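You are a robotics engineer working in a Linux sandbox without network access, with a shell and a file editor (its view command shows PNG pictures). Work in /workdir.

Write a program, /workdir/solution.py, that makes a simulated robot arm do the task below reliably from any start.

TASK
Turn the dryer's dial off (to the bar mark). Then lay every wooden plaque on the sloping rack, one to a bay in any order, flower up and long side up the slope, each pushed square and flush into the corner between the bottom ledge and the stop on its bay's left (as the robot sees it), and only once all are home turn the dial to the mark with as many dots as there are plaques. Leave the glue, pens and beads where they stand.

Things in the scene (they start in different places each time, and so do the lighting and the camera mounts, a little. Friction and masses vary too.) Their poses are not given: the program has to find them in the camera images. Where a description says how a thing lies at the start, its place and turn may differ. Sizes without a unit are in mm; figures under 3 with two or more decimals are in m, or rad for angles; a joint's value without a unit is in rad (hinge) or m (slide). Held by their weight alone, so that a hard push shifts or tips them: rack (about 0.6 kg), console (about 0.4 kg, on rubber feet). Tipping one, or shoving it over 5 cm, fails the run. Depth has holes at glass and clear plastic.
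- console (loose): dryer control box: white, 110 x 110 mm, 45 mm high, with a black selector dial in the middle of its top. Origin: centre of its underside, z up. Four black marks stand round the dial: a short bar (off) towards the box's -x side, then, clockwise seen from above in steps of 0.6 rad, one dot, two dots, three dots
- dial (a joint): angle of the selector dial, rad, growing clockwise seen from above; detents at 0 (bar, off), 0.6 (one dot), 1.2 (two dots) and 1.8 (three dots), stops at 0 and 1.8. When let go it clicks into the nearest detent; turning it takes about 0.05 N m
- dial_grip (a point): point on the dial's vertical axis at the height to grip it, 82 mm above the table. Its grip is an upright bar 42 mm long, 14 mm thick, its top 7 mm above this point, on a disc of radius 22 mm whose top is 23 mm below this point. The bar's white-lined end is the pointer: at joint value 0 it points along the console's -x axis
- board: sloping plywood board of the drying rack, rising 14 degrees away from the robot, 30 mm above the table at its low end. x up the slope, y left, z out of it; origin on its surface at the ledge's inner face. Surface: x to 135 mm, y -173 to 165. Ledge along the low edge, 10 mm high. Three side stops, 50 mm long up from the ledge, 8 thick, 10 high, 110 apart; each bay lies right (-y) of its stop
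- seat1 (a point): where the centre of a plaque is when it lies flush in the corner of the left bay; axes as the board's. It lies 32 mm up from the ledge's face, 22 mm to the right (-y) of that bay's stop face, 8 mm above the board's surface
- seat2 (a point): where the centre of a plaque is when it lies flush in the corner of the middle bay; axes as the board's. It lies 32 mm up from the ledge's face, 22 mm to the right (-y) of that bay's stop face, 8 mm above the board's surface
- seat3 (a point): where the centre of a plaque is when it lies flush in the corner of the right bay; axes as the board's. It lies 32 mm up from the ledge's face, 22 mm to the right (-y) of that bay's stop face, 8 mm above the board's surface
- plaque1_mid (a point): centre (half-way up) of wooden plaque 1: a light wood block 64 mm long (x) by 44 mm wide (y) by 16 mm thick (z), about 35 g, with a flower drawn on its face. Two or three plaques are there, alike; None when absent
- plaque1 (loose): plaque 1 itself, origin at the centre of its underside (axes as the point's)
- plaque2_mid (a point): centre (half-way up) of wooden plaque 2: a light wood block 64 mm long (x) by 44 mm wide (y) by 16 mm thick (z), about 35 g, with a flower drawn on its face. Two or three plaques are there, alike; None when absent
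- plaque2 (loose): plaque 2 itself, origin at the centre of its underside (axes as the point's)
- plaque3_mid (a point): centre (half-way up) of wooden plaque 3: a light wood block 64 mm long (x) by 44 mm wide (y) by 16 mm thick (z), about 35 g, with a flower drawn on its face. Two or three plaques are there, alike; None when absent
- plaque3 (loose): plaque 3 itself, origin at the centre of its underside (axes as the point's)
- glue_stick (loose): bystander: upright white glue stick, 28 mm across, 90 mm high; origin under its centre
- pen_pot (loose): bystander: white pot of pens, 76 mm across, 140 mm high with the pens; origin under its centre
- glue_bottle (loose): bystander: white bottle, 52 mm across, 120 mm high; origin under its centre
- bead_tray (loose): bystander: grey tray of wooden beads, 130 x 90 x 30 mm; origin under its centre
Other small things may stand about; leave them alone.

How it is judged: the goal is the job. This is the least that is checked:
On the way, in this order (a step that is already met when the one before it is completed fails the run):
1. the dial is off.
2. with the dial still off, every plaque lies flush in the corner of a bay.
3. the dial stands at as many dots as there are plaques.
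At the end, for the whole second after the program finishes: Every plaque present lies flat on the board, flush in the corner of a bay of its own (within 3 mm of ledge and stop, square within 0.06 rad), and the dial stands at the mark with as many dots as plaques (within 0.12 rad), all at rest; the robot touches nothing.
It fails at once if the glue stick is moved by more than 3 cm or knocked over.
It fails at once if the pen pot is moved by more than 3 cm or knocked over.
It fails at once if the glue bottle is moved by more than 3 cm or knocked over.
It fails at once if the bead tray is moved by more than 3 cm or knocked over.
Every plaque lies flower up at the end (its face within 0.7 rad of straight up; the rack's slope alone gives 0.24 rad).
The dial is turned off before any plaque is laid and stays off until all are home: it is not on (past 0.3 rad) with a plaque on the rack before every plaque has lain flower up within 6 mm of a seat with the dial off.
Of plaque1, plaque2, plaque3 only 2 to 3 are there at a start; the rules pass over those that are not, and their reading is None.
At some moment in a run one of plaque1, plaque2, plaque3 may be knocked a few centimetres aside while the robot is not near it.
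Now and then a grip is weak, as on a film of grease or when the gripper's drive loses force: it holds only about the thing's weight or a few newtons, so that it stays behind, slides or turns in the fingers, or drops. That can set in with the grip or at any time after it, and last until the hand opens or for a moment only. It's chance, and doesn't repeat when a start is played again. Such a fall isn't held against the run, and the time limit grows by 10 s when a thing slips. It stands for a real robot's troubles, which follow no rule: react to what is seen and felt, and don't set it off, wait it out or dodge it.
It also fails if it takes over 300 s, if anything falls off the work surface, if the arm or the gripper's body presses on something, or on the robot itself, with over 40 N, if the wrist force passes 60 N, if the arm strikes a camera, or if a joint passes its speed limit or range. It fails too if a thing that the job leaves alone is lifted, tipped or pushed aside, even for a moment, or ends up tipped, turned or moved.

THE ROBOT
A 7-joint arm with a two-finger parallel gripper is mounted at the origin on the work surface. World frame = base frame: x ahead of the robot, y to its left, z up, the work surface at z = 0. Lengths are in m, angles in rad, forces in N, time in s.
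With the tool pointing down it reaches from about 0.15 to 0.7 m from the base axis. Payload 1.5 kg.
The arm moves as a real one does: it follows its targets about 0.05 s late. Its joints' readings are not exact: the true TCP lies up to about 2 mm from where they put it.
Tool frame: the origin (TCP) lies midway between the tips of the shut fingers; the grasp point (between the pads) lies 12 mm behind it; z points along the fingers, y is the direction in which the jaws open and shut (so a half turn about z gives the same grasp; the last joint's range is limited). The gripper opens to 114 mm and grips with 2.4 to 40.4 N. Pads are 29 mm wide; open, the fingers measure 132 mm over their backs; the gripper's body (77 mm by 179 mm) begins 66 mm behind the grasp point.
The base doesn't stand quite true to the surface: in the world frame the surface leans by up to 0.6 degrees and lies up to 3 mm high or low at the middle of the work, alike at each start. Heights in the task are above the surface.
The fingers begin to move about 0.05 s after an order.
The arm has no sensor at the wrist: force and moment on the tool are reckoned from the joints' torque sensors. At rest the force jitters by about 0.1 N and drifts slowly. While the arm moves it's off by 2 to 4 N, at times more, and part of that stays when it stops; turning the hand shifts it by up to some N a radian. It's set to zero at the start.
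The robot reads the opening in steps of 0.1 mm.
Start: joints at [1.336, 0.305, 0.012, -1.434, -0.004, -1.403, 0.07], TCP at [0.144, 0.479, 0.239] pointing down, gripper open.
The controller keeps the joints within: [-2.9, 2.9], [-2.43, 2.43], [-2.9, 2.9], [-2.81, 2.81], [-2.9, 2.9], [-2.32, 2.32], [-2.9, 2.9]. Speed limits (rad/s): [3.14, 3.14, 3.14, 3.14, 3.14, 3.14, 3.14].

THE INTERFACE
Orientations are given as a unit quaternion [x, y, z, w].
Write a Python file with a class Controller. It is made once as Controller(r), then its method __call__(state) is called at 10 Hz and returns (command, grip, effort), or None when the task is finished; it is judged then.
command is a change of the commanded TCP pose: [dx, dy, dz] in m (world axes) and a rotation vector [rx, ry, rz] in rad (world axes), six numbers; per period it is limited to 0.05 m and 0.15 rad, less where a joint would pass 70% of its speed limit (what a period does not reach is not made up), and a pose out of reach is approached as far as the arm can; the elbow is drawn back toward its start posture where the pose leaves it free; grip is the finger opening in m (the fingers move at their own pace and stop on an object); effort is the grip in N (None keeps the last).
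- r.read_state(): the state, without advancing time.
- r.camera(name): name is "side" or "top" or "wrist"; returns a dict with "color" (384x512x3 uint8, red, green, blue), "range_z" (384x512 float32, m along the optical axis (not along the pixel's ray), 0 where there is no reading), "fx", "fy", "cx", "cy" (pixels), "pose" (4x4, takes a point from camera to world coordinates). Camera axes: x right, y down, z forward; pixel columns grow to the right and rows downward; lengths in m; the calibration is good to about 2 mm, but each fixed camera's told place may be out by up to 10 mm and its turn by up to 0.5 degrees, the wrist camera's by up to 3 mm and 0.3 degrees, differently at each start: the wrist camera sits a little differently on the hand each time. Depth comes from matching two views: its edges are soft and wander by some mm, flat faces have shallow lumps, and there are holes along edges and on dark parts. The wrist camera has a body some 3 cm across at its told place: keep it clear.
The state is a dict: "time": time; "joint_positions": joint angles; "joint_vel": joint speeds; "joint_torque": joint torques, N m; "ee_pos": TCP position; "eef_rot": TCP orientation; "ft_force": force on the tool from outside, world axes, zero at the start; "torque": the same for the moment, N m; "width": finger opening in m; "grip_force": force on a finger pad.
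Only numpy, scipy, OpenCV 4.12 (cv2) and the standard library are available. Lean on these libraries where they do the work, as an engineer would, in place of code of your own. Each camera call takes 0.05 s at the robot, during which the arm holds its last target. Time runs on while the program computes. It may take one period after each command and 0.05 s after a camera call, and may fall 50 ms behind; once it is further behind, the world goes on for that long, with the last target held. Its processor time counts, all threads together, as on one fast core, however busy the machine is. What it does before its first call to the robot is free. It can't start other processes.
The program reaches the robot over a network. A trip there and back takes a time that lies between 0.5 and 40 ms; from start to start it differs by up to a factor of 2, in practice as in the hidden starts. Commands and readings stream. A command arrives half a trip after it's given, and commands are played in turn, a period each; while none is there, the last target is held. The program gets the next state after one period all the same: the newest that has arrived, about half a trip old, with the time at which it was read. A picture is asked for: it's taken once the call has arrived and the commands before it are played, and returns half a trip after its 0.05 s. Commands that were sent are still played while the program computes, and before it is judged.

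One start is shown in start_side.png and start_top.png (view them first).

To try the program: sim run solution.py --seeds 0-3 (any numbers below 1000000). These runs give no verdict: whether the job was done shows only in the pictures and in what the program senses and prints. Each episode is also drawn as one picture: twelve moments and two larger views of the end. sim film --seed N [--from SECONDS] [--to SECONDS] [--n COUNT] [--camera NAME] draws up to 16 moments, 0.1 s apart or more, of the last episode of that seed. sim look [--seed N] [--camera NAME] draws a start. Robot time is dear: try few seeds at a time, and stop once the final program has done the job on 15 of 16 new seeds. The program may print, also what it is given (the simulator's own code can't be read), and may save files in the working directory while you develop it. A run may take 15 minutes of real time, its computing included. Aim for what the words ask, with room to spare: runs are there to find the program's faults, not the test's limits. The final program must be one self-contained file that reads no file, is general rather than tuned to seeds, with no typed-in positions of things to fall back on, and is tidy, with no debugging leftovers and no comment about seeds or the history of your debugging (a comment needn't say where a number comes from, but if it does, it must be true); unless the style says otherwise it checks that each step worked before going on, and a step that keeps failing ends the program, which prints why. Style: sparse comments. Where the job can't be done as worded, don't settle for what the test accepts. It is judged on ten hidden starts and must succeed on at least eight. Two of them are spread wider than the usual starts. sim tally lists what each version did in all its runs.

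View /workdir/start_side.png

View /workdir/start_top.png

```bash
cd /workdir; ls -la; sim --help; sim run --help; sim look --help; sim film --help; nproc; python3 -V
```

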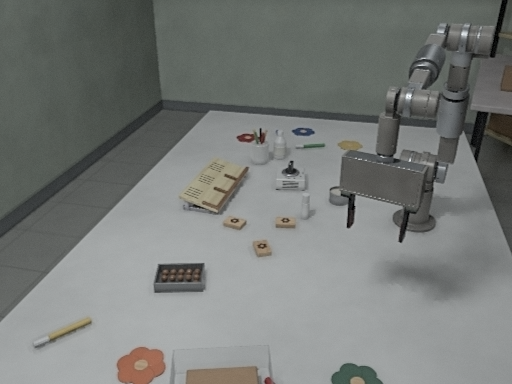

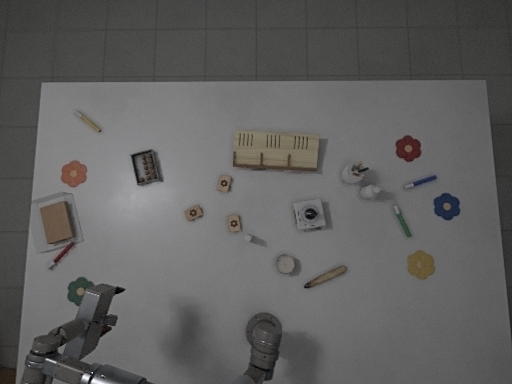

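```text
total 468
drwxr-xr-x  3 agent agent   4096 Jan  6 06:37 .
drwxr-xr-x 23 root  root    4096 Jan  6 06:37 ..
drwxr-xr-x  2 agent agent   4096 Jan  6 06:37 pics
-rw-r--r--  1 agent agent 232563 Jan  1  1970 start_side.png
-rw-r--r--  1 agent agent 230310 Jan  1  1970 start_top.png
usage: sim [-h] {run,look,film,tally} ...

positional arguments:
  {run,look,film,tally}

options:
  -h, --help            show this help message and exit
usage: sim run [-h] [--seeds SEEDS] [--film] program

positional arguments:
  program

options:
  -h, --help     show this help message and exit
  --seeds SEEDS
  --film
usage: sim look [-h] [--seed SEED] [--camera CAMERA]

options:
  -h, --help       show this help message and exit
  --seed SEED
  --camera CAMERA
usage: sim film [-h] [--seed SEED] [--from START] [--to STOP] [--n N]
                [--camera CAMERA]

options:
  -h, --help       show this help message and exit
  --seed SEED
  --from START
  --to STOP
  --n N
  --camera CAMERA
4
Python 3.13.15
```

```bash
cd /workdir; for s in 1 2 3 4 5 6 7 8; do sim look --seed $s --camera top; done; sim look --seed 1 --camera wrist; ls pics; python3 -c "import matplotlib; print(1)"; python3 -c "import cv2,scipy; print(cv2.__version__, scipy.__version__)"
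```

```text
picture: /workdir/pics/look_1.png
picture: /workdir/pics/look_2.png
picture: /workdir/pics/look_3.png
picture: /workdir/pics/look_4.png
picture: /workdir/pics/look_5.png
picture: /workdir/pics/look_6.png
picture: /workdir/pics/look_7.png
picture: /workdir/pics/look_8.png
picture: /workdir/pics/look_9.png
look_1.png
look_2.png
look_3.png
look_4.png
look_5.png
look_6.png
look_7.png
look_8.png
look_9.png
4.12.0 1.16.1
Traceback (most recent call last):
  File "<string>", line 1, in <module>
    import matplotlib; print(1)
    ^^^^^^^^^^^^^^^^^
ModuleNotFoundError: No module named 'matplotlib'
```

```bash
cd /workdir; python3 -c "
import cv2,numpy as np
im=[cv2.imread(f'pics/look_{i}.png') for i in range(1,10)]
print([i.shape for i in im])
cv2.imwrite('m.png',np.vstack([np.hstack(im[k*3:k*3+3]) for k in range(3)]))"
```

View /workdir/m.png

```text
[(384, 512, 3), (384, 512, 3), (384, 512, 3), (384, 512, 3), (384, 512, 3), (384, 512, 3), (384, 512, 3), (384, 512, 3), (384, 512, 3)]
```

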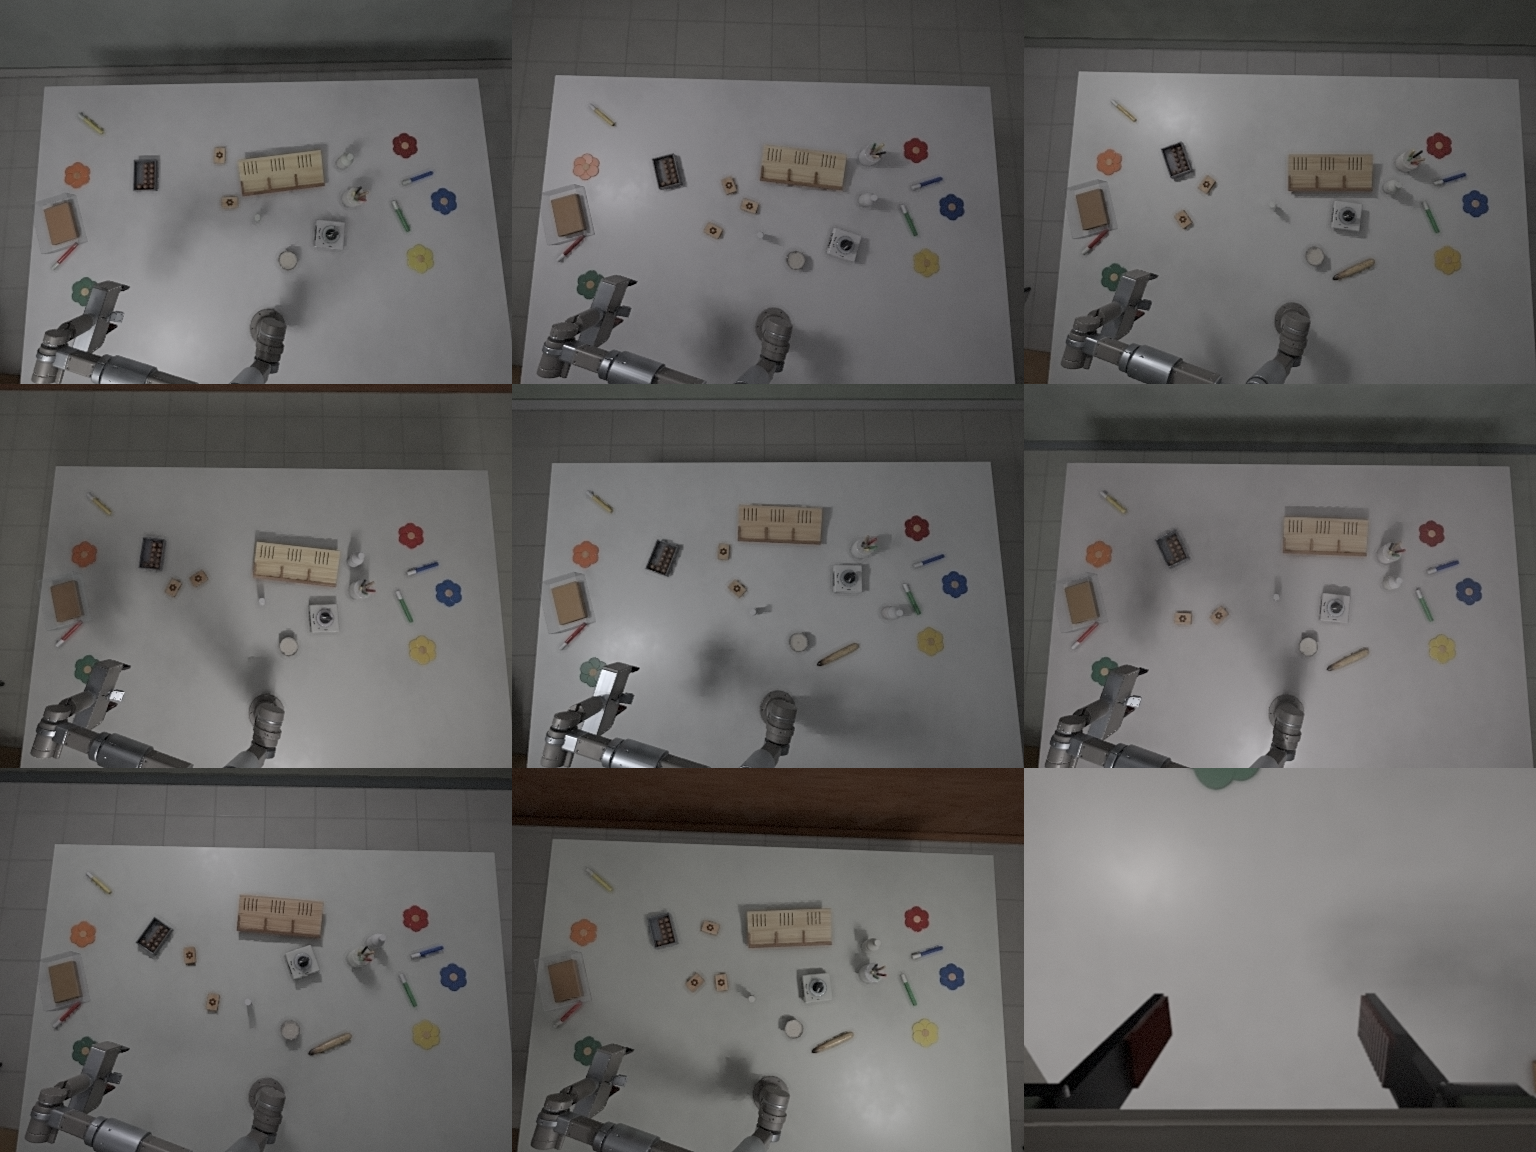

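```bash
cd /workdir; mkdir -p d; cat > probe.py <<'E'
import numpy as np, pickle, os
from scipy.spatial.transform import Rotation as R
class Controller:
    def __init__(s,r):
        s.r=r; s.g=s.run(); s.data={}
    def __call__(s,st):
        s.st=st
        return next(s.g,None)
    def goto(s,p,yaw):
        Rg=R.from_euler('z',yaw)*R.from_euler('x',np.pi)
        for i in range(80):
            dp=np.array(p)-s.p; dr=(Rg*s.R.inv()).as_rotvec()
            k=max(np.linalg.norm(dp)/.025,np.linalg.norm(dr)/.12,1)
            s.p=s.p+dp/k; s.R=R.from_rotvec(dr/k)*s.R
            yield np.r_[dp,dr]/k,0.114,10
            if k==1:break
        for i in range(5): yield np.zeros(6),0.114,10
        print(p,yaw,s.st['ee_pos'],R.from_quat(s.st['eef_rot']).as_euler('xyz'),np.round(s.st['joint_positions'],2),s.st['ft_force'])
    def run(s):
        st=s.st; print(st)
        s.p=np.array(st['ee_pos']); s.R=R.from_quat(st['eef_rot'])
        print(s.R.as_matrix())
        for n in('top','side','wrist'):
            s.data[n]=s.r.camera(n); print(n,{k:v for k,v in s.data[n].items() if k not in('color','range_z')})
        T=np.eye(4);T[:3,:3]=s.R.as_matrix();T[:3,3]=s.p
        print(np.linalg.inv(T)@s.data['wrist']['pose'])
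        s.data['st']=st
        pickle.dump(s.data,open('d/probe%d.pkl'%len(os.listdir('d')),'wb'))
        yield np.zeros(6),0.114,10
E
sim run probe.py --seeds 0
```

```text
seed 0: ran (1.58 s)
  peaks (forces smoothed over 0.04 s; joint_speed as a share of its limit): {'wrist_N': 0.02, 'joint_speed': 0.0}
  printed:
    {'time': 0.0, 'joint_positions': array([ 1.33755561e+00,  3.04906482e-01,  1.46318537e-02, -1.43392284e+00,
            1.22454412e-03, -1.40284201e+00,  6.86474222e-02]), 'joint_vel': array([-9.27021115e-04, -1.04405272e-03, -4.98971283e-04, -9.82471377e-05,
           -2.31757051e-03,  1.63131585e-03, -3.00757348e-03]), 'joint_torque': array([ -0.02977615, -20.10475672,  -0.55792676,  10.55521756,
            -0.43296274,  -0.28256423,   0.02062146]), 'ee_pos': array([0.14074825, 0.4797838 , 0.23823893]), 'eef_rot': array([ 0.80129745,  0.5982596 , -0.00184359, -0.00210735]), 'ft_force': array([0., 0., 0.]), 'torque': array([-0.00402182, -0.00260146, -0.00604945]), 'grip_force': 0.0, 'width': 0.11424}
    [[ 2.84164103e-01  9.58760020e-01 -5.47600922e-03]
     [ 9.58775560e-01 -2.84162019e-01  1.17134803e-03]
     [-4.33032180e-04 -5.58311887e-03 -9.99984321e-01]]
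    top {'fx': 313.29228990390044, 'fy': 313.29228990390044, 'cx': 256.25235743398616, 'cy': 189.6978861237529, 'pose': array([[-0.01017058, -0.9910687 ,  0.13296391,  0.37351291],
           [-0.9999433 ,  0.01049971,  0.00177441,  0.02408374],
           [-0.00315465, -0.13293832, -0.99111929,  1.2659591 ],
           [ 0.        ,  0.        ,  0.        ,  1.        ]])}
    side {'fx': 490.99732552366027, 'fy': 490.99732552366027, 'cx': 258.0844283316015, 'cy': 192.31233064455932, 'pose': array([[-0.97212997, -0.12460837,  0.19858517,  0.19966384],
           [-0.2337731 ,  0.45125284, -0.86123226,  1.4671015 ],
           [ 0.01770463, -0.88365357, -0.4678065 ,  0.84732465],
           [ 0.        ,  0.        ,  0.        ,  1.        ]])}
    wrist {'fx': 298.3862354247642, 'fy': 298.3862354247642, 'cx': 254.89321337522992, 'cy': 191.6732320631432, 'pose': array([[ 0.95860187, -0.27034419, -0.08942305,  0.17203508],
           [-0.28466837, -0.91735655, -0.27824607,  0.55804675],
           [-0.00681061,  0.29218311, -0.95633814,  0.40351718],
           [ 0.        ,  0.        ,  0.        ,  1.        ]])}
    [[-5.29882980e-04 -9.56487683e-01 -2.91772226e-01  8.38556354e-02]
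     [ 9.99999106e-01 -1.48604179e-04 -1.32892854e-03  6.83443075e-03]
     [ 1.22774521e-03 -2.91772670e-01  9.56486906e-01 -1.65355309e-01]
     [ 0.00000000e+00  0.00000000e+00  0.00000000e+00  1.00000000e+00]]
seed 0 drawn, picture: /workdir/pics/film_1_0.png
1 run
```

```bash
cd /workdir; cat > u.py <<'E'
import numpy as np,cv2,pickle
def cloud(c):
    v,u=np.mgrid[:384,:512]; z=c['range_z']
    P=np.stack([(u-c['cx'])/c['fx']*z,(v-c['cy'])/c['fy']*z,z],-1)
    return P@c['pose'][:3,:3].T+c['pose'][:3,3]
def hv(c,lo=-.01,hi=.1):
    h=cloud(c)[...,2]
    im=cv2.applyColorMap(np.clip((h-lo)/(hi-lo)*255,0,255).astype('u1'),cv2.COLORMAP_TURBO); im[c['range_z']==0]=0
    return im
def bgr(c): return c['color'][...,::-1].copy()
E
python3 -c "
from u import *
d=pickle.load(open('d/probe0.pkl','rb'))
c=d['top']
a=[cv2.resize(i[100:300,110:410],None,fx=3,fy=3,interpolation=cv2.INTER_NEAREST) for i in(bgr(c),hv(c))]
b=[cv2.resize(i,(900,675)) for i in (hv(d['side']),hv(d['wrist'],-.01,.35))]
cv2.imwrite('m.png',np.vstack([np.hstack(a),np.hstack(b)]))"
```

View /workdir/m.png

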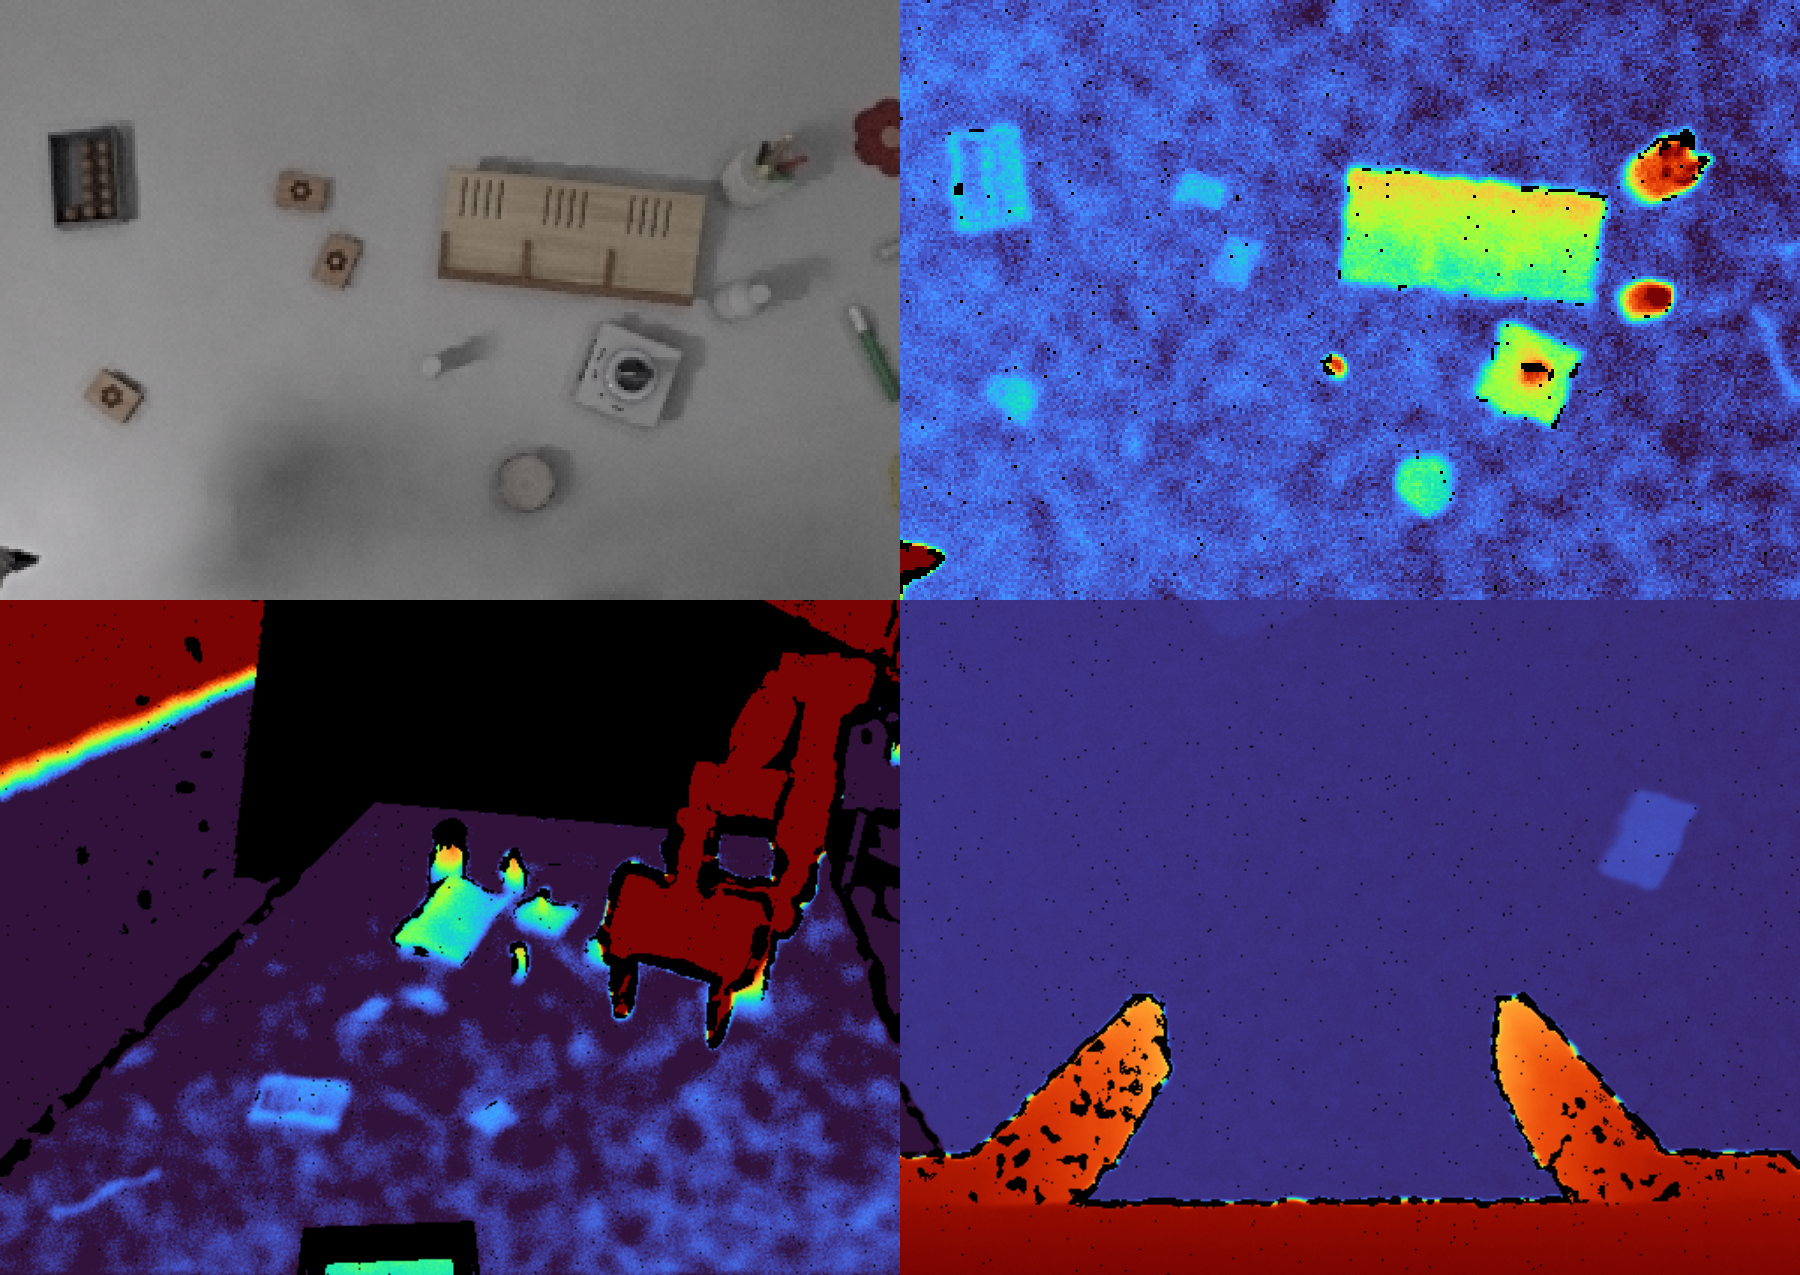

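```bash
cd /workdir; cat > probe.py <<'E'
import numpy as np, pickle, os, cv2
from scipy import ndimage as nd
from scipy.spatial.transform import Rotation as R
def cloud(c):
    v,u=np.mgrid[:384,:512]; z=c['range_z']
    P=np.stack([(u-c['cx'])/c['fx']*z,(v-c['cy'])/c['fy']*z,z],-1)
    return P@c['pose'][:3,:3].T+c['pose'][:3,3]
class Controller:
    def __init__(s,r):
        s.r=r; s.g=s.run(); s.data={}; s.w=.114; s.log=[]
    def __call__(s,st):
        s.st=st; s.log.append(st)
        return next(s.g,None)
    def goto(s,p,yaw,tilt=0,v=.025):
        Rg=R.from_euler('z',yaw)*R.from_euler('y',-tilt)*R.from_euler('x',np.pi)
        for i in range(200):
            dp=np.array(p)-s.p; dr=(Rg*s.R.inv()).as_rotvec()
            k=max(np.linalg.norm(dp)/v,np.linalg.norm(dr)/.12,1)
            s.p=s.p+dp/k; s.R=R.from_rotvec(dr/k)*s.R
            yield np.r_[dp,dr]/k,s.w,10
            if v<.005: print(np.round((s.st['ee_pos']-s.p)*1e3,2),np.round(s.st['ft_force'],2))
            if k==1:break
        for i in range(6):
            yield np.zeros(6),s.w,10
            if v<.005 or i in(1,3): print('   ',np.round((s.st['ee_pos']-s.p)*1e3,2),np.round(s.st['ft_force'],2))
        print(np.round(p,3),yaw,np.round((s.st['ee_pos']-s.p)*1e3,2),np.round((R.from_quat(s.st['eef_rot'])*s.R.inv()).as_rotvec(),4),np.round(s.st['joint_positions'],2),np.round(s.st['ft_force'],2))
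    def snap(s,n):
        s.data[n]=s.r.camera('wrist'); s.data[n]['st']=s.st
    def run(s):
        st=s.st
        s.p=np.array(st['ee_pos']); s.R=R.from_quat(st['eef_rot'])
        for n in('top','side','wrist'): s.data[n]=s.r.camera(n)
        s.data['wrist']['st']=st
        c=s.data['top'];P=cloud(c);h=P[...,2];col=c['color'].astype(float)
        ok=(c['range_z']>0)&(P[...,0]>.15)&(P[...,0]<.85)&(abs(P[...,1])<.5)
        h=h-np.median(h[ok]); wood=(col[...,0]-col[...,2])/(col[...,0]+1)>.2
        def big(m):
            l,n=nd.label(nd.binary_opening(m)); return P[l==1+np.argmax(np.bincount(l.ravel())[1:])].mean(0)
        rk=big(ok&wood&(h>.025)); co=big(ok&~wood&(h>.037)&(h<.056)); pl=big(ok&wood&(h<.03)&(h>.006)&(P[...,1]>.1)&(P[...,1]<.42))
        yield from s.goto([.42,.25,.24],0); s.snap('survey')
        yield from s.goto([pl[0],pl[1],.11],0); s.snap('pl')
        yield from s.goto([pl[0],pl[1],.2],0)
        yield from s.goto([rk[0]-.04,rk[1],.2],0); s.snap('rack')
        yield from s.goto([rk[0]-.04,rk[1],.13],0,.244); s.snap('rack2')
        if len(os.listdir('d'))==1:
            yield from s.goto([rk[0]-.04,rk[1],.115],0,.244,.001)
            yield from s.goto([rk[0]-.055,rk[1],.115],0,.244,.001)
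        yield from s.goto([rk[0]-.04,rk[1],.2],0)
        yield from s.goto([co[0],co[1],.2],0)
        yield from s.goto([co[0],co[1],.12],0); s.snap('con')
        s.w=.03
        yield from s.goto([co[0],co[1],.12],1.57); s.snap('con2')
        s.w=0
        yield from s.goto([co[0],co[1],.12],-1.57); s.snap('con3')
        s.data['side2']=s.r.camera('side')
        pickle.dump(s.data,open('d/probe%d.pkl'%len(os.listdir('d')),'wb'))
E
sim run probe.py --seeds 0; sim run probe.py --seeds 5 | tail -12
python3 -c "
from u import *
d=pickle.load(open('d/probe1.pkl','rb'))
k=['survey','pl','rack','rack2','con','con2','con3','side2']
im=[bgr(d[i]) for i in k]+[hv(d[i]) for i in ('pl','rack','rack2','con')]
cv2.imwrite('m.png',np.vstack([np.hstack(im[k*4:k*4+4]) for k in range(3)]))"
```

View /workdir/m.png

```text
seed 0: ran (22.64 s)
  peaks (forces smoothed over 0.04 s; joint_speed as a share of its limit): {'wrist_N': 4.43, 'joint_speed': 0.61}
  printed:
        [1.85 1.76 1.99] [ 3.24 -3.12 -1.68]
        [3.92 1.33 1.09] [ 1.5  -2.96 -1.18]
    [0.42 0.25 0.24] 0 [ 4.05 -0.09 -0.78] [-0.0064  0.0009 -0.0027] [ 0.78  0.34 -0.24 -1.41  0.08 -1.41  0.54] [ 0.42 -2.27 -0.58]
        [ 3.7  -2.78 -0.4 ] [ 4.96 -3.64 -2.13]
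        [ 3.43  2.16 -0.58] [ 3.64 -3.17  0.05]
    [0.651 0.213 0.11 ] 0 [ 3.55 -0.07 -1.16] [-0.0063  0.0012 -0.0033] [ 0.38  0.83 -0.02 -0.93  0.01 -1.39  0.36] [ 1.89 -1.54 -0.35]
        [ 4.41 -0.59 -0.07] [ 2.03 -2.61 -0.62]
        [ 4.4  -0.67  0.02] [ 2.33 -2.98 -1.47]
    [0.651 0.213 0.2  ] 0 [ 4.27 -0.79  0.6 ] [-0.0049 -0.0022 -0.0047] [ 0.35  0.8   0.05 -0.74 -0.04 -1.61  0.38] [ 2.14 -3.28 -1.24]
        [5.76 2.63 0.65] [ 2.39 -1.54  1.31]
        [ 2.74 -0.95  0.3 ] [ 1.77 -1.97 -0.5 ]
    [ 0.533 -0.152  0.2  ] 0 [ 3.48 -0.06  0.23] [-0.0048  0.0006 -0.0035] [-0.19  0.46 -0.04 -1.32  0.01 -1.36 -0.22] [ 2.89 -3.35 -1.26]
        [ 1.45 -1.21 -0.58] [ 2.13 -3.26  0.51]
        [ 2.66  0.   -0.25] [ 3.11 -2.16  0.56]
    [ 0.533 -0.152  0.13 ] 0 [ 3.21  0.08 -0.24] [-0.0039  0.0009 -0.0038] [-0.21  0.36 -0.05 -1.68  0.1  -0.86 -0.3 ] [ 1.46 -3.86  1.17]
    [ 3.46 -0.64  0.78] [ 1.21 -2.9   1.05]
    [ 4.24 -1.08  1.94] [ 2.93 -2.22  0.55]
    [ 5.07 -1.43  3.1 ] [ 2.12 -3.11 -0.1 ]
    [ 5.29 -1.55  3.72] [ 1.93 -2.72  0.7 ]
    [ 4.79 -1.44  3.75] [ 2.53 -2.61  0.26]
    [ 4.43 -1.35  3.34] [ 2.69 -3.11  0.72]
    [ 4.06 -1.22  2.47] [ 1.11 -4.17  1.06]
    [ 3.84 -1.14  1.76] [ 1.85 -3.88 -0.12]
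    [ 3.71 -1.1   1.29] [ 2.39 -3.36  1.48]
    [ 3.65 -1.08  1.03] [ 2.45 -3.34  1.55]
    [ 3.61 -1.07  0.89] [ 2.22 -2.96  0.27]
    [ 3.59 -1.07  0.83] [ 3.37 -3.5  -0.45]
    [ 3.58 -1.06  0.81] [ 1.96 -3.92  0.74]
    [ 3.57 -1.06  0.8 ] [ 1.98 -4.68  0.49]
    [ 3.57 -1.06  0.8 ] [ 2.91 -4.46  1.48]
        [ 3.45 -1.01  0.14] [ 2.34 -4.    2.08]
        [ 3.53 -1.05  0.15] [ 1.72 -4.7   1.63]
        [ 3.58 -1.07  0.13] [ 1.88 -3.61  2.25]
        [ 3.63 -1.07  0.12] [ 2.26 -3.73  1.93]
        [ 3.48 -1.04 -0.04] [ 2.71 -4.11  1.87]
        [ 3.46 -1.03 -0.1 ] [ 2.61 -3.78  1.9 ]
    [ 0.533 -0.152  0.115] 0 [ 3.46 -1.03 -0.1 ] [-0.0041  0.0003 -0.0058] [-0.23  0.38 -0.03 -1.71  0.09 -0.82 -0.3 ] [ 2.61 -3.78  1.9 ]
    [ 4.14 -1.02 -0.51] [ 2.27 -2.8   1.7 ]
    [ 3.76 -1.01 -1.69] [ 3.35 -3.19  1.45]
    [ 3.59 -0.99 -2.18] [ 2.92 -3.18  1.52]
    [ 3.78 -1.09 -1.52] [ 2.51 -2.84  1.48]
    [ 3.91 -1.15 -0.79] [ 2.9  -2.33  0.47]
    [ 3.98 -1.2  -0.27] [ 3.26 -2.74 -1.03]
    [ 4.02 -1.24  0.06] [ 2.02 -3.76 -0.97]
    [ 4.05 -1.15  0.21] [ 2.18 -3.2  -0.86]
    [ 4.08 -1.11  0.28] [ 1.61 -3.15 -0.75]
    [ 4.1  -1.07  0.31] [ 2.02 -2.69 -0.54]
    [ 4.11 -1.02  0.31] [ 2.45 -2.65 -0.66]
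    [ 4.13 -0.96  0.3 ] [ 2.5  -2.28  0.56]
    [ 4.16 -0.9   0.29] [ 3.87 -2.92  0.2 ]
    [ 4.19 -0.83  0.29] [ 3.77 -2.93 -0.24]
    [ 4.21 -0.75  0.28] [ 4.58 -2.86 -0.23]
    [ 3.61 -0.76  0.29] [ 3.88 -3.37 -0.66]
        [ 3.63 -0.86  0.3 ] [ 3.82 -3.17 -0.23]
        [ 3.62 -0.94  0.3 ] [ 3.72 -3.12 -0.67]
        [ 3.59 -1.02  0.3 ] [ 3.18 -2.58 -0.4 ]
        [ 3.57 -1.1   0.3 ] [ 2.7  -2.62 -0.28]
        [ 3.54 -1.18  0.3 ] [ 3.54 -2.5  -0.06]
        [ 3.52 -1.26  0.3 ] [ 3.6  -2.38 -0.06]
    [ 0.518 -0.152  0.115] 0 [ 3.52 -1.26  0.3 ] [-0.0041 -0.0006 -0.0062] [-0.24  0.35 -0.03 -1.75  0.09 -0.81 -0.31] [ 3.6  -2.38 -0.06]
        [ 1.77 -1.29  1.41] [ 2.82 -4.02 -1.29]
        [ 3.96 -1.03  0.48] [ 0.42 -2.17 -0.06]
    [ 0.533 -0.152  0.2  ] 0 [ 4.02 -0.52  0.2 ] [-0.0057 -0.0019 -0.0037] [-0.22  0.45  0.02 -1.33 -0.01 -1.36 -0.2 ] [ 1.47 -2.42 -0.25]
        [ 5.89 -2.27 -0.2 ] [ 3.05 -4.16 -0.66]
        [ 3.93 -1.77 -0.12] [ 3.41 -3.98 -0.76]
    [ 0.397 -0.211  0.2  ] 0 [4.19 0.75 0.21] [-0.0044  0.0008 -0.001 ] [-0.35  0.23 -0.07 -1.64  0.01 -1.27 -0.42] [ 2.78 -3.45 -0.04]
        [ 3.67 -0.95  1.93] [ 1.68 -3.42 -1.38]
        [ 3.69 -1.09  0.99] [ 2.76 -3.5  -0.59]
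    [ 0.397 -0.211  0.12 ] 0 [ 3.78 -1.08  0.55] [-0.0055 -0.0012 -0.005 ] [-0.36  0.3  -0.06 -1.78  0.02 -1.06 -0.42] [ 3.5  -2.66 -1.11]
        [ 2.53 -0.85 -1.98] [-2.41 -2.24 -1.16]
        [ 1.52 -0.38 -1.33] [-3.32 -0.83 -2.76]
    [ 0.397 -0.211  0.12 ] 1.57 [ 2.7  -0.69  0.03] [ 0.0011 -0.0039 -0.004 ] [-0.5   0.28  0.11 -1.81 -0.03 -1.05 -1.95] [-2.5   1.22 -1.46]
        [ 4.91 -1.12  1.67] [-1.34 -7.13  0.55]
        [ 5.57 -1.75  0.13] [-1.23 -6.46 -0.11]
    [ 0.397 -0.211  0.12 ] -1.57 [ 4.61 -1.62  0.04] [-0.0019  0.0039 -0.0052] [-0.18  0.36 -0.3  -1.73  0.11 -1.07  1.06] [-1.12 -6.57  1.14]
seed 0 drawn, picture: /workdir/pics/film_2_0.png
1 run
    [ 0.503 -0.28   0.2  ] 0 [4.12 0.31 0.7 ] [-0.0046  0.0017 -0.004 ] [-0.45  0.5   0.   -1.24 -0.01 -1.39 -0.44] [ 3.54 -1.65  0.21]
        [5.65 0.15 3.24] [ 2.35 -1.39  0.86]
        [ 4.21 -1.57  1.95] [ 2.38 -1.26 -0.5 ]
    [ 0.503 -0.28   0.12 ] 0 [ 3.79 -1.3   1.  ] [-0.0063  0.0002 -0.0047] [-0.45  0.55  0.01 -1.39 -0.01 -1.2  -0.44] [ 3.87 -1.39 -0.65]
        [-0.17 -4.19 -2.88] [ 0.65 -1.43 -0.46]
        [ 1.17 -0.39 -0.95] [ 1.62 -0.6  -0.5 ]
    [ 0.503 -0.28   0.12 ] 1.57 [5.4  3.06 0.52] [ 0.002  -0.0058  0.0032] [-0.6   0.52  0.24 -1.43 -0.12 -1.19 -1.92] [-0.35 -0.87 -0.36]
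        [ 5.95 -0.47  2.6 ] [ 2.79 -4.   -0.93]
        [ 5.72 -1.52  0.04] [ 3.47 -3.22  0.75]
    [ 0.503 -0.28   0.12 ] -1.57 [ 4.44 -1.46  0.35] [-0.0001  0.0043 -0.0051] [-0.3   0.61 -0.25 -1.33  0.15 -1.22  1.02] [ 1.88 -4.49  1.98]
seed 5 drawn, picture: /workdir/pics/film_3_5.png
1 run
```

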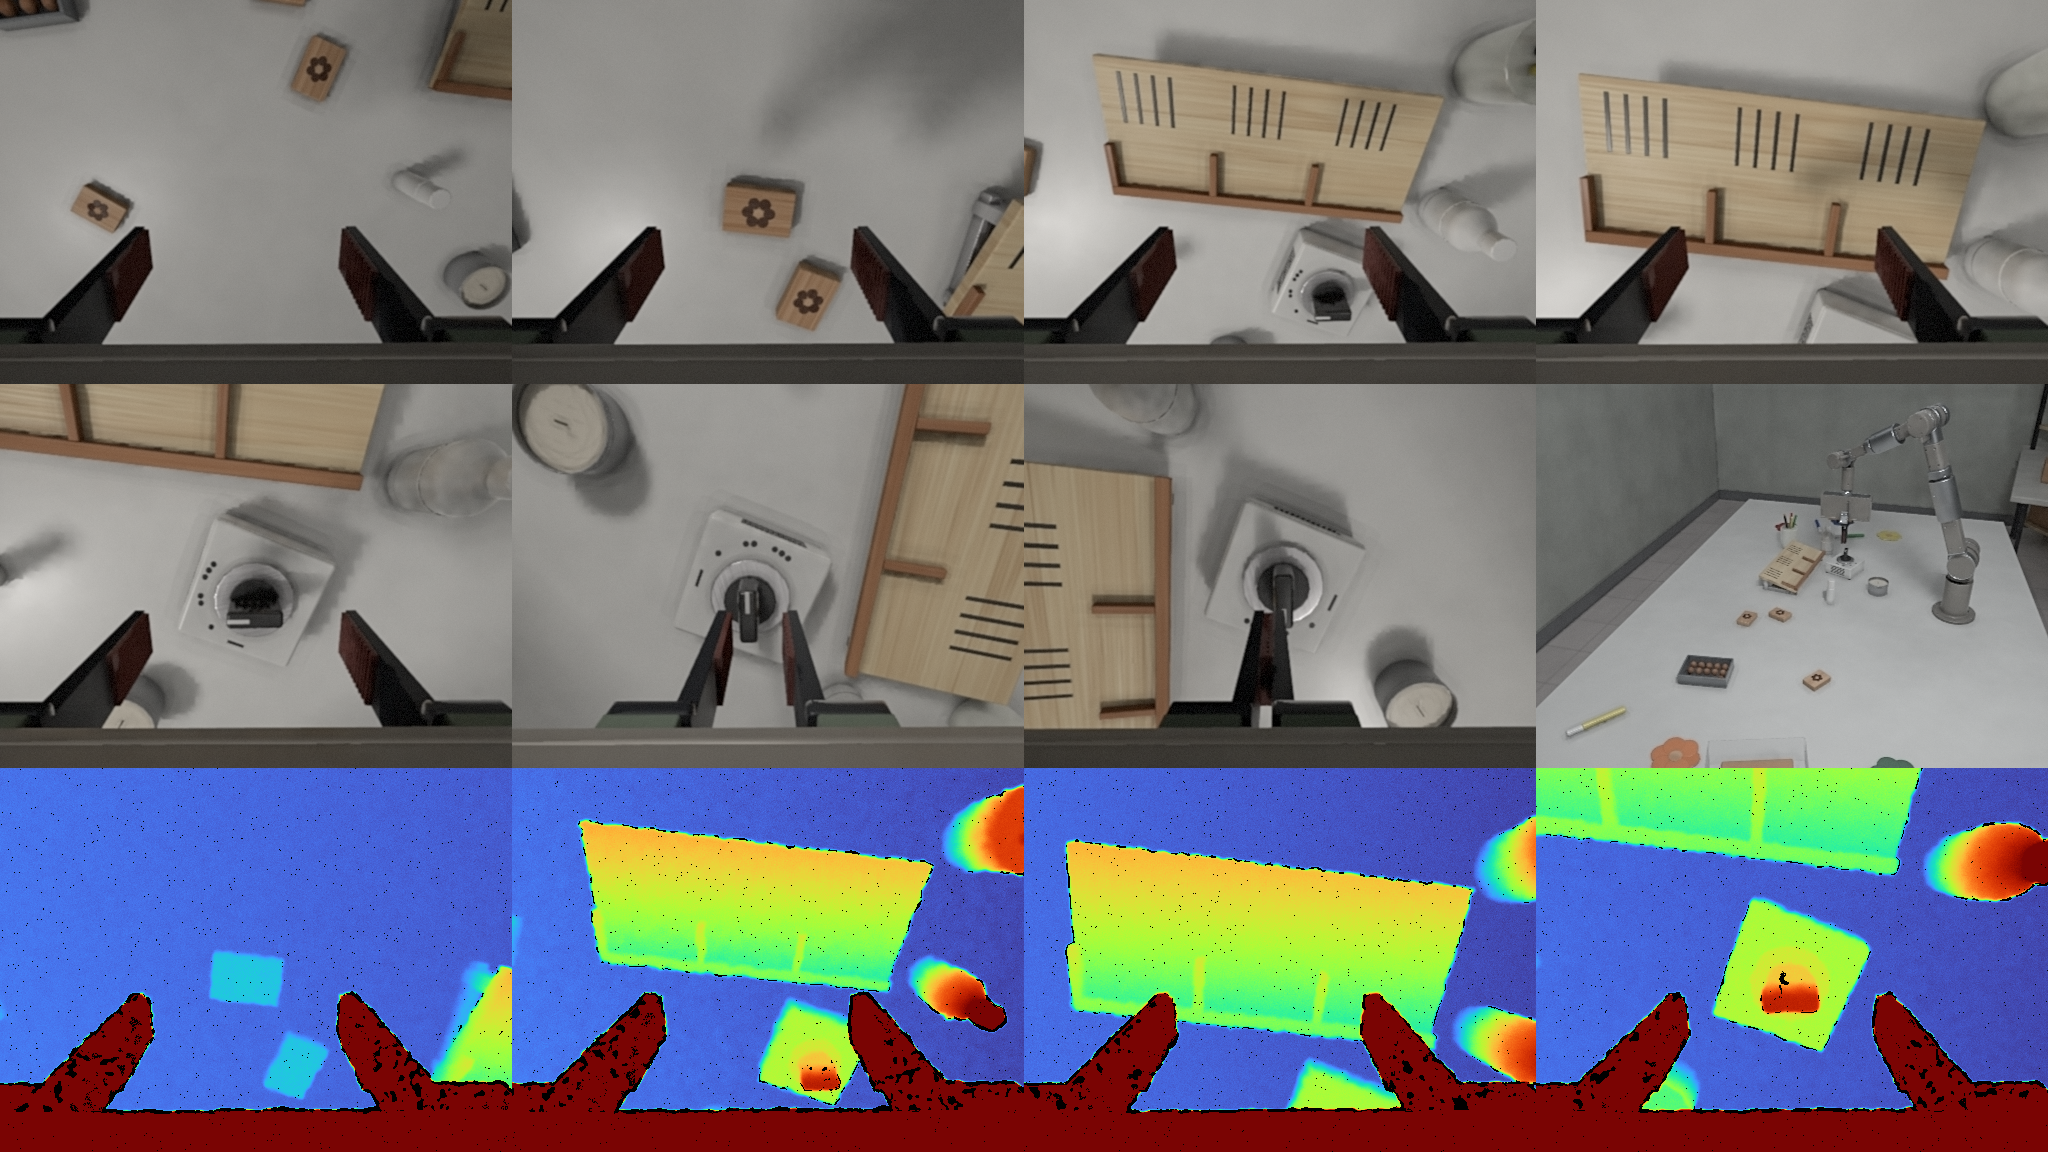

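```bash
cd /workdir; cat >> u.py <<'E'
def ortho(c,T,xs,ys,img=None):
    X,Y=np.meshgrid(xs,ys,indexing='ij')
    M=np.linalg.inv(c['pose'])@T
    P=np.stack([X,Y,0*X],-1)@M[:3,:3].T+M[:3,3]
    return cv2.remap(bgr(c) if img is None else img,(P[...,0]/P[...,2]*c['fx']+c['cx']).astype('f4'),(P[...,1]/P[...,2]*c['fy']+c['cy']).astype('f4'),cv2.INTER_LINEAR)
E
python3 -c "
from u import *
ims=[]
for f in (1,2):
  d=pickle.load(open(f'd/probe{f}.pkl','rb'))
  row=[]
  for k,b in (('con',(170,120)),('con2',(160,120)),('con3',(170,110)),('pl',(170,130))):
    row.append(cv2.resize(bgr(d[k])[b[1]:b[1]+170,b[0]:b[0]+170],None,fx=3,fy=3,interpolation=cv2.INTER_CUBIC))
  ims.append(np.hstack(row))
  for k in ('survey','pl','rack','rack2','con','con2','con3'):
    c=d[k];P=cloud(c);m=(c['range_z']>0)&(abs(P[...,2])<.012)
    Q=P[m]
    for i in range(4):
      A=np.c_[Q[:,:2]-[.5,0],np.ones(len(Q))];w=np.linalg.lstsq(A,Q[:,2])[0];r=Q[:,2]-A@w;Q=Q[abs(r)<2.5*r.std()]
    print(k,np.round(w,4),r.std().round(5), c['range_z'][235:245,140:146].mean())
ims.append(np.hstack([cv2.resize(bgr(d['rack2'])[50:305,:510],None,fx=2,fy=2,interpolation=cv2.INTER_CUBIC),cv2.resize(bgr(d['rack'])[20:275,:510],None,fx=2,fy=2,interpolation=cv2.INTER_CUBIC)]))
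cv2.imwrite('m.png',np.vstack(ims))"
```

View /workdir/m.png

```text
survey [-0.0026  0.0092  0.0014] 0.00083 0.14633025
pl [-0.0029  0.0095  0.0022] 0.00069 0.16662057
rack [-0.0024  0.0113  0.004 ] 0.0008 0.1659241
rack2 [-0.0025  0.0116  0.0033] 0.00071 0.16034463
con [-0.0022  0.0118  0.0037] 0.00069 0.15748824
con2 [-0.0072  0.0054  0.0018] 0.0007 0.3112158
con3 [0.0043 0.0074 0.0034] 0.0007 0.2716207
survey [-0.0012  0.0045 -0.001 ] 0.00083 0.16680625
pl [-0.0015  0.0051 -0.0009] 0.00069 0.15581876
rack [-0.0014  0.0057 -0.0001] 0.0008 0.15787783
rack2 [-0.0015  0.007   0.0003] 0.0007 0.16362849
con [-0.0009  0.007   0.    ] 0.00071 0.1640112
con2 [-0.0027  0.0065 -0.0001] 0.0007 0.31088898
con3 [-0.0005  0.0062 -0.0002] 0.0007 0.3107144
```

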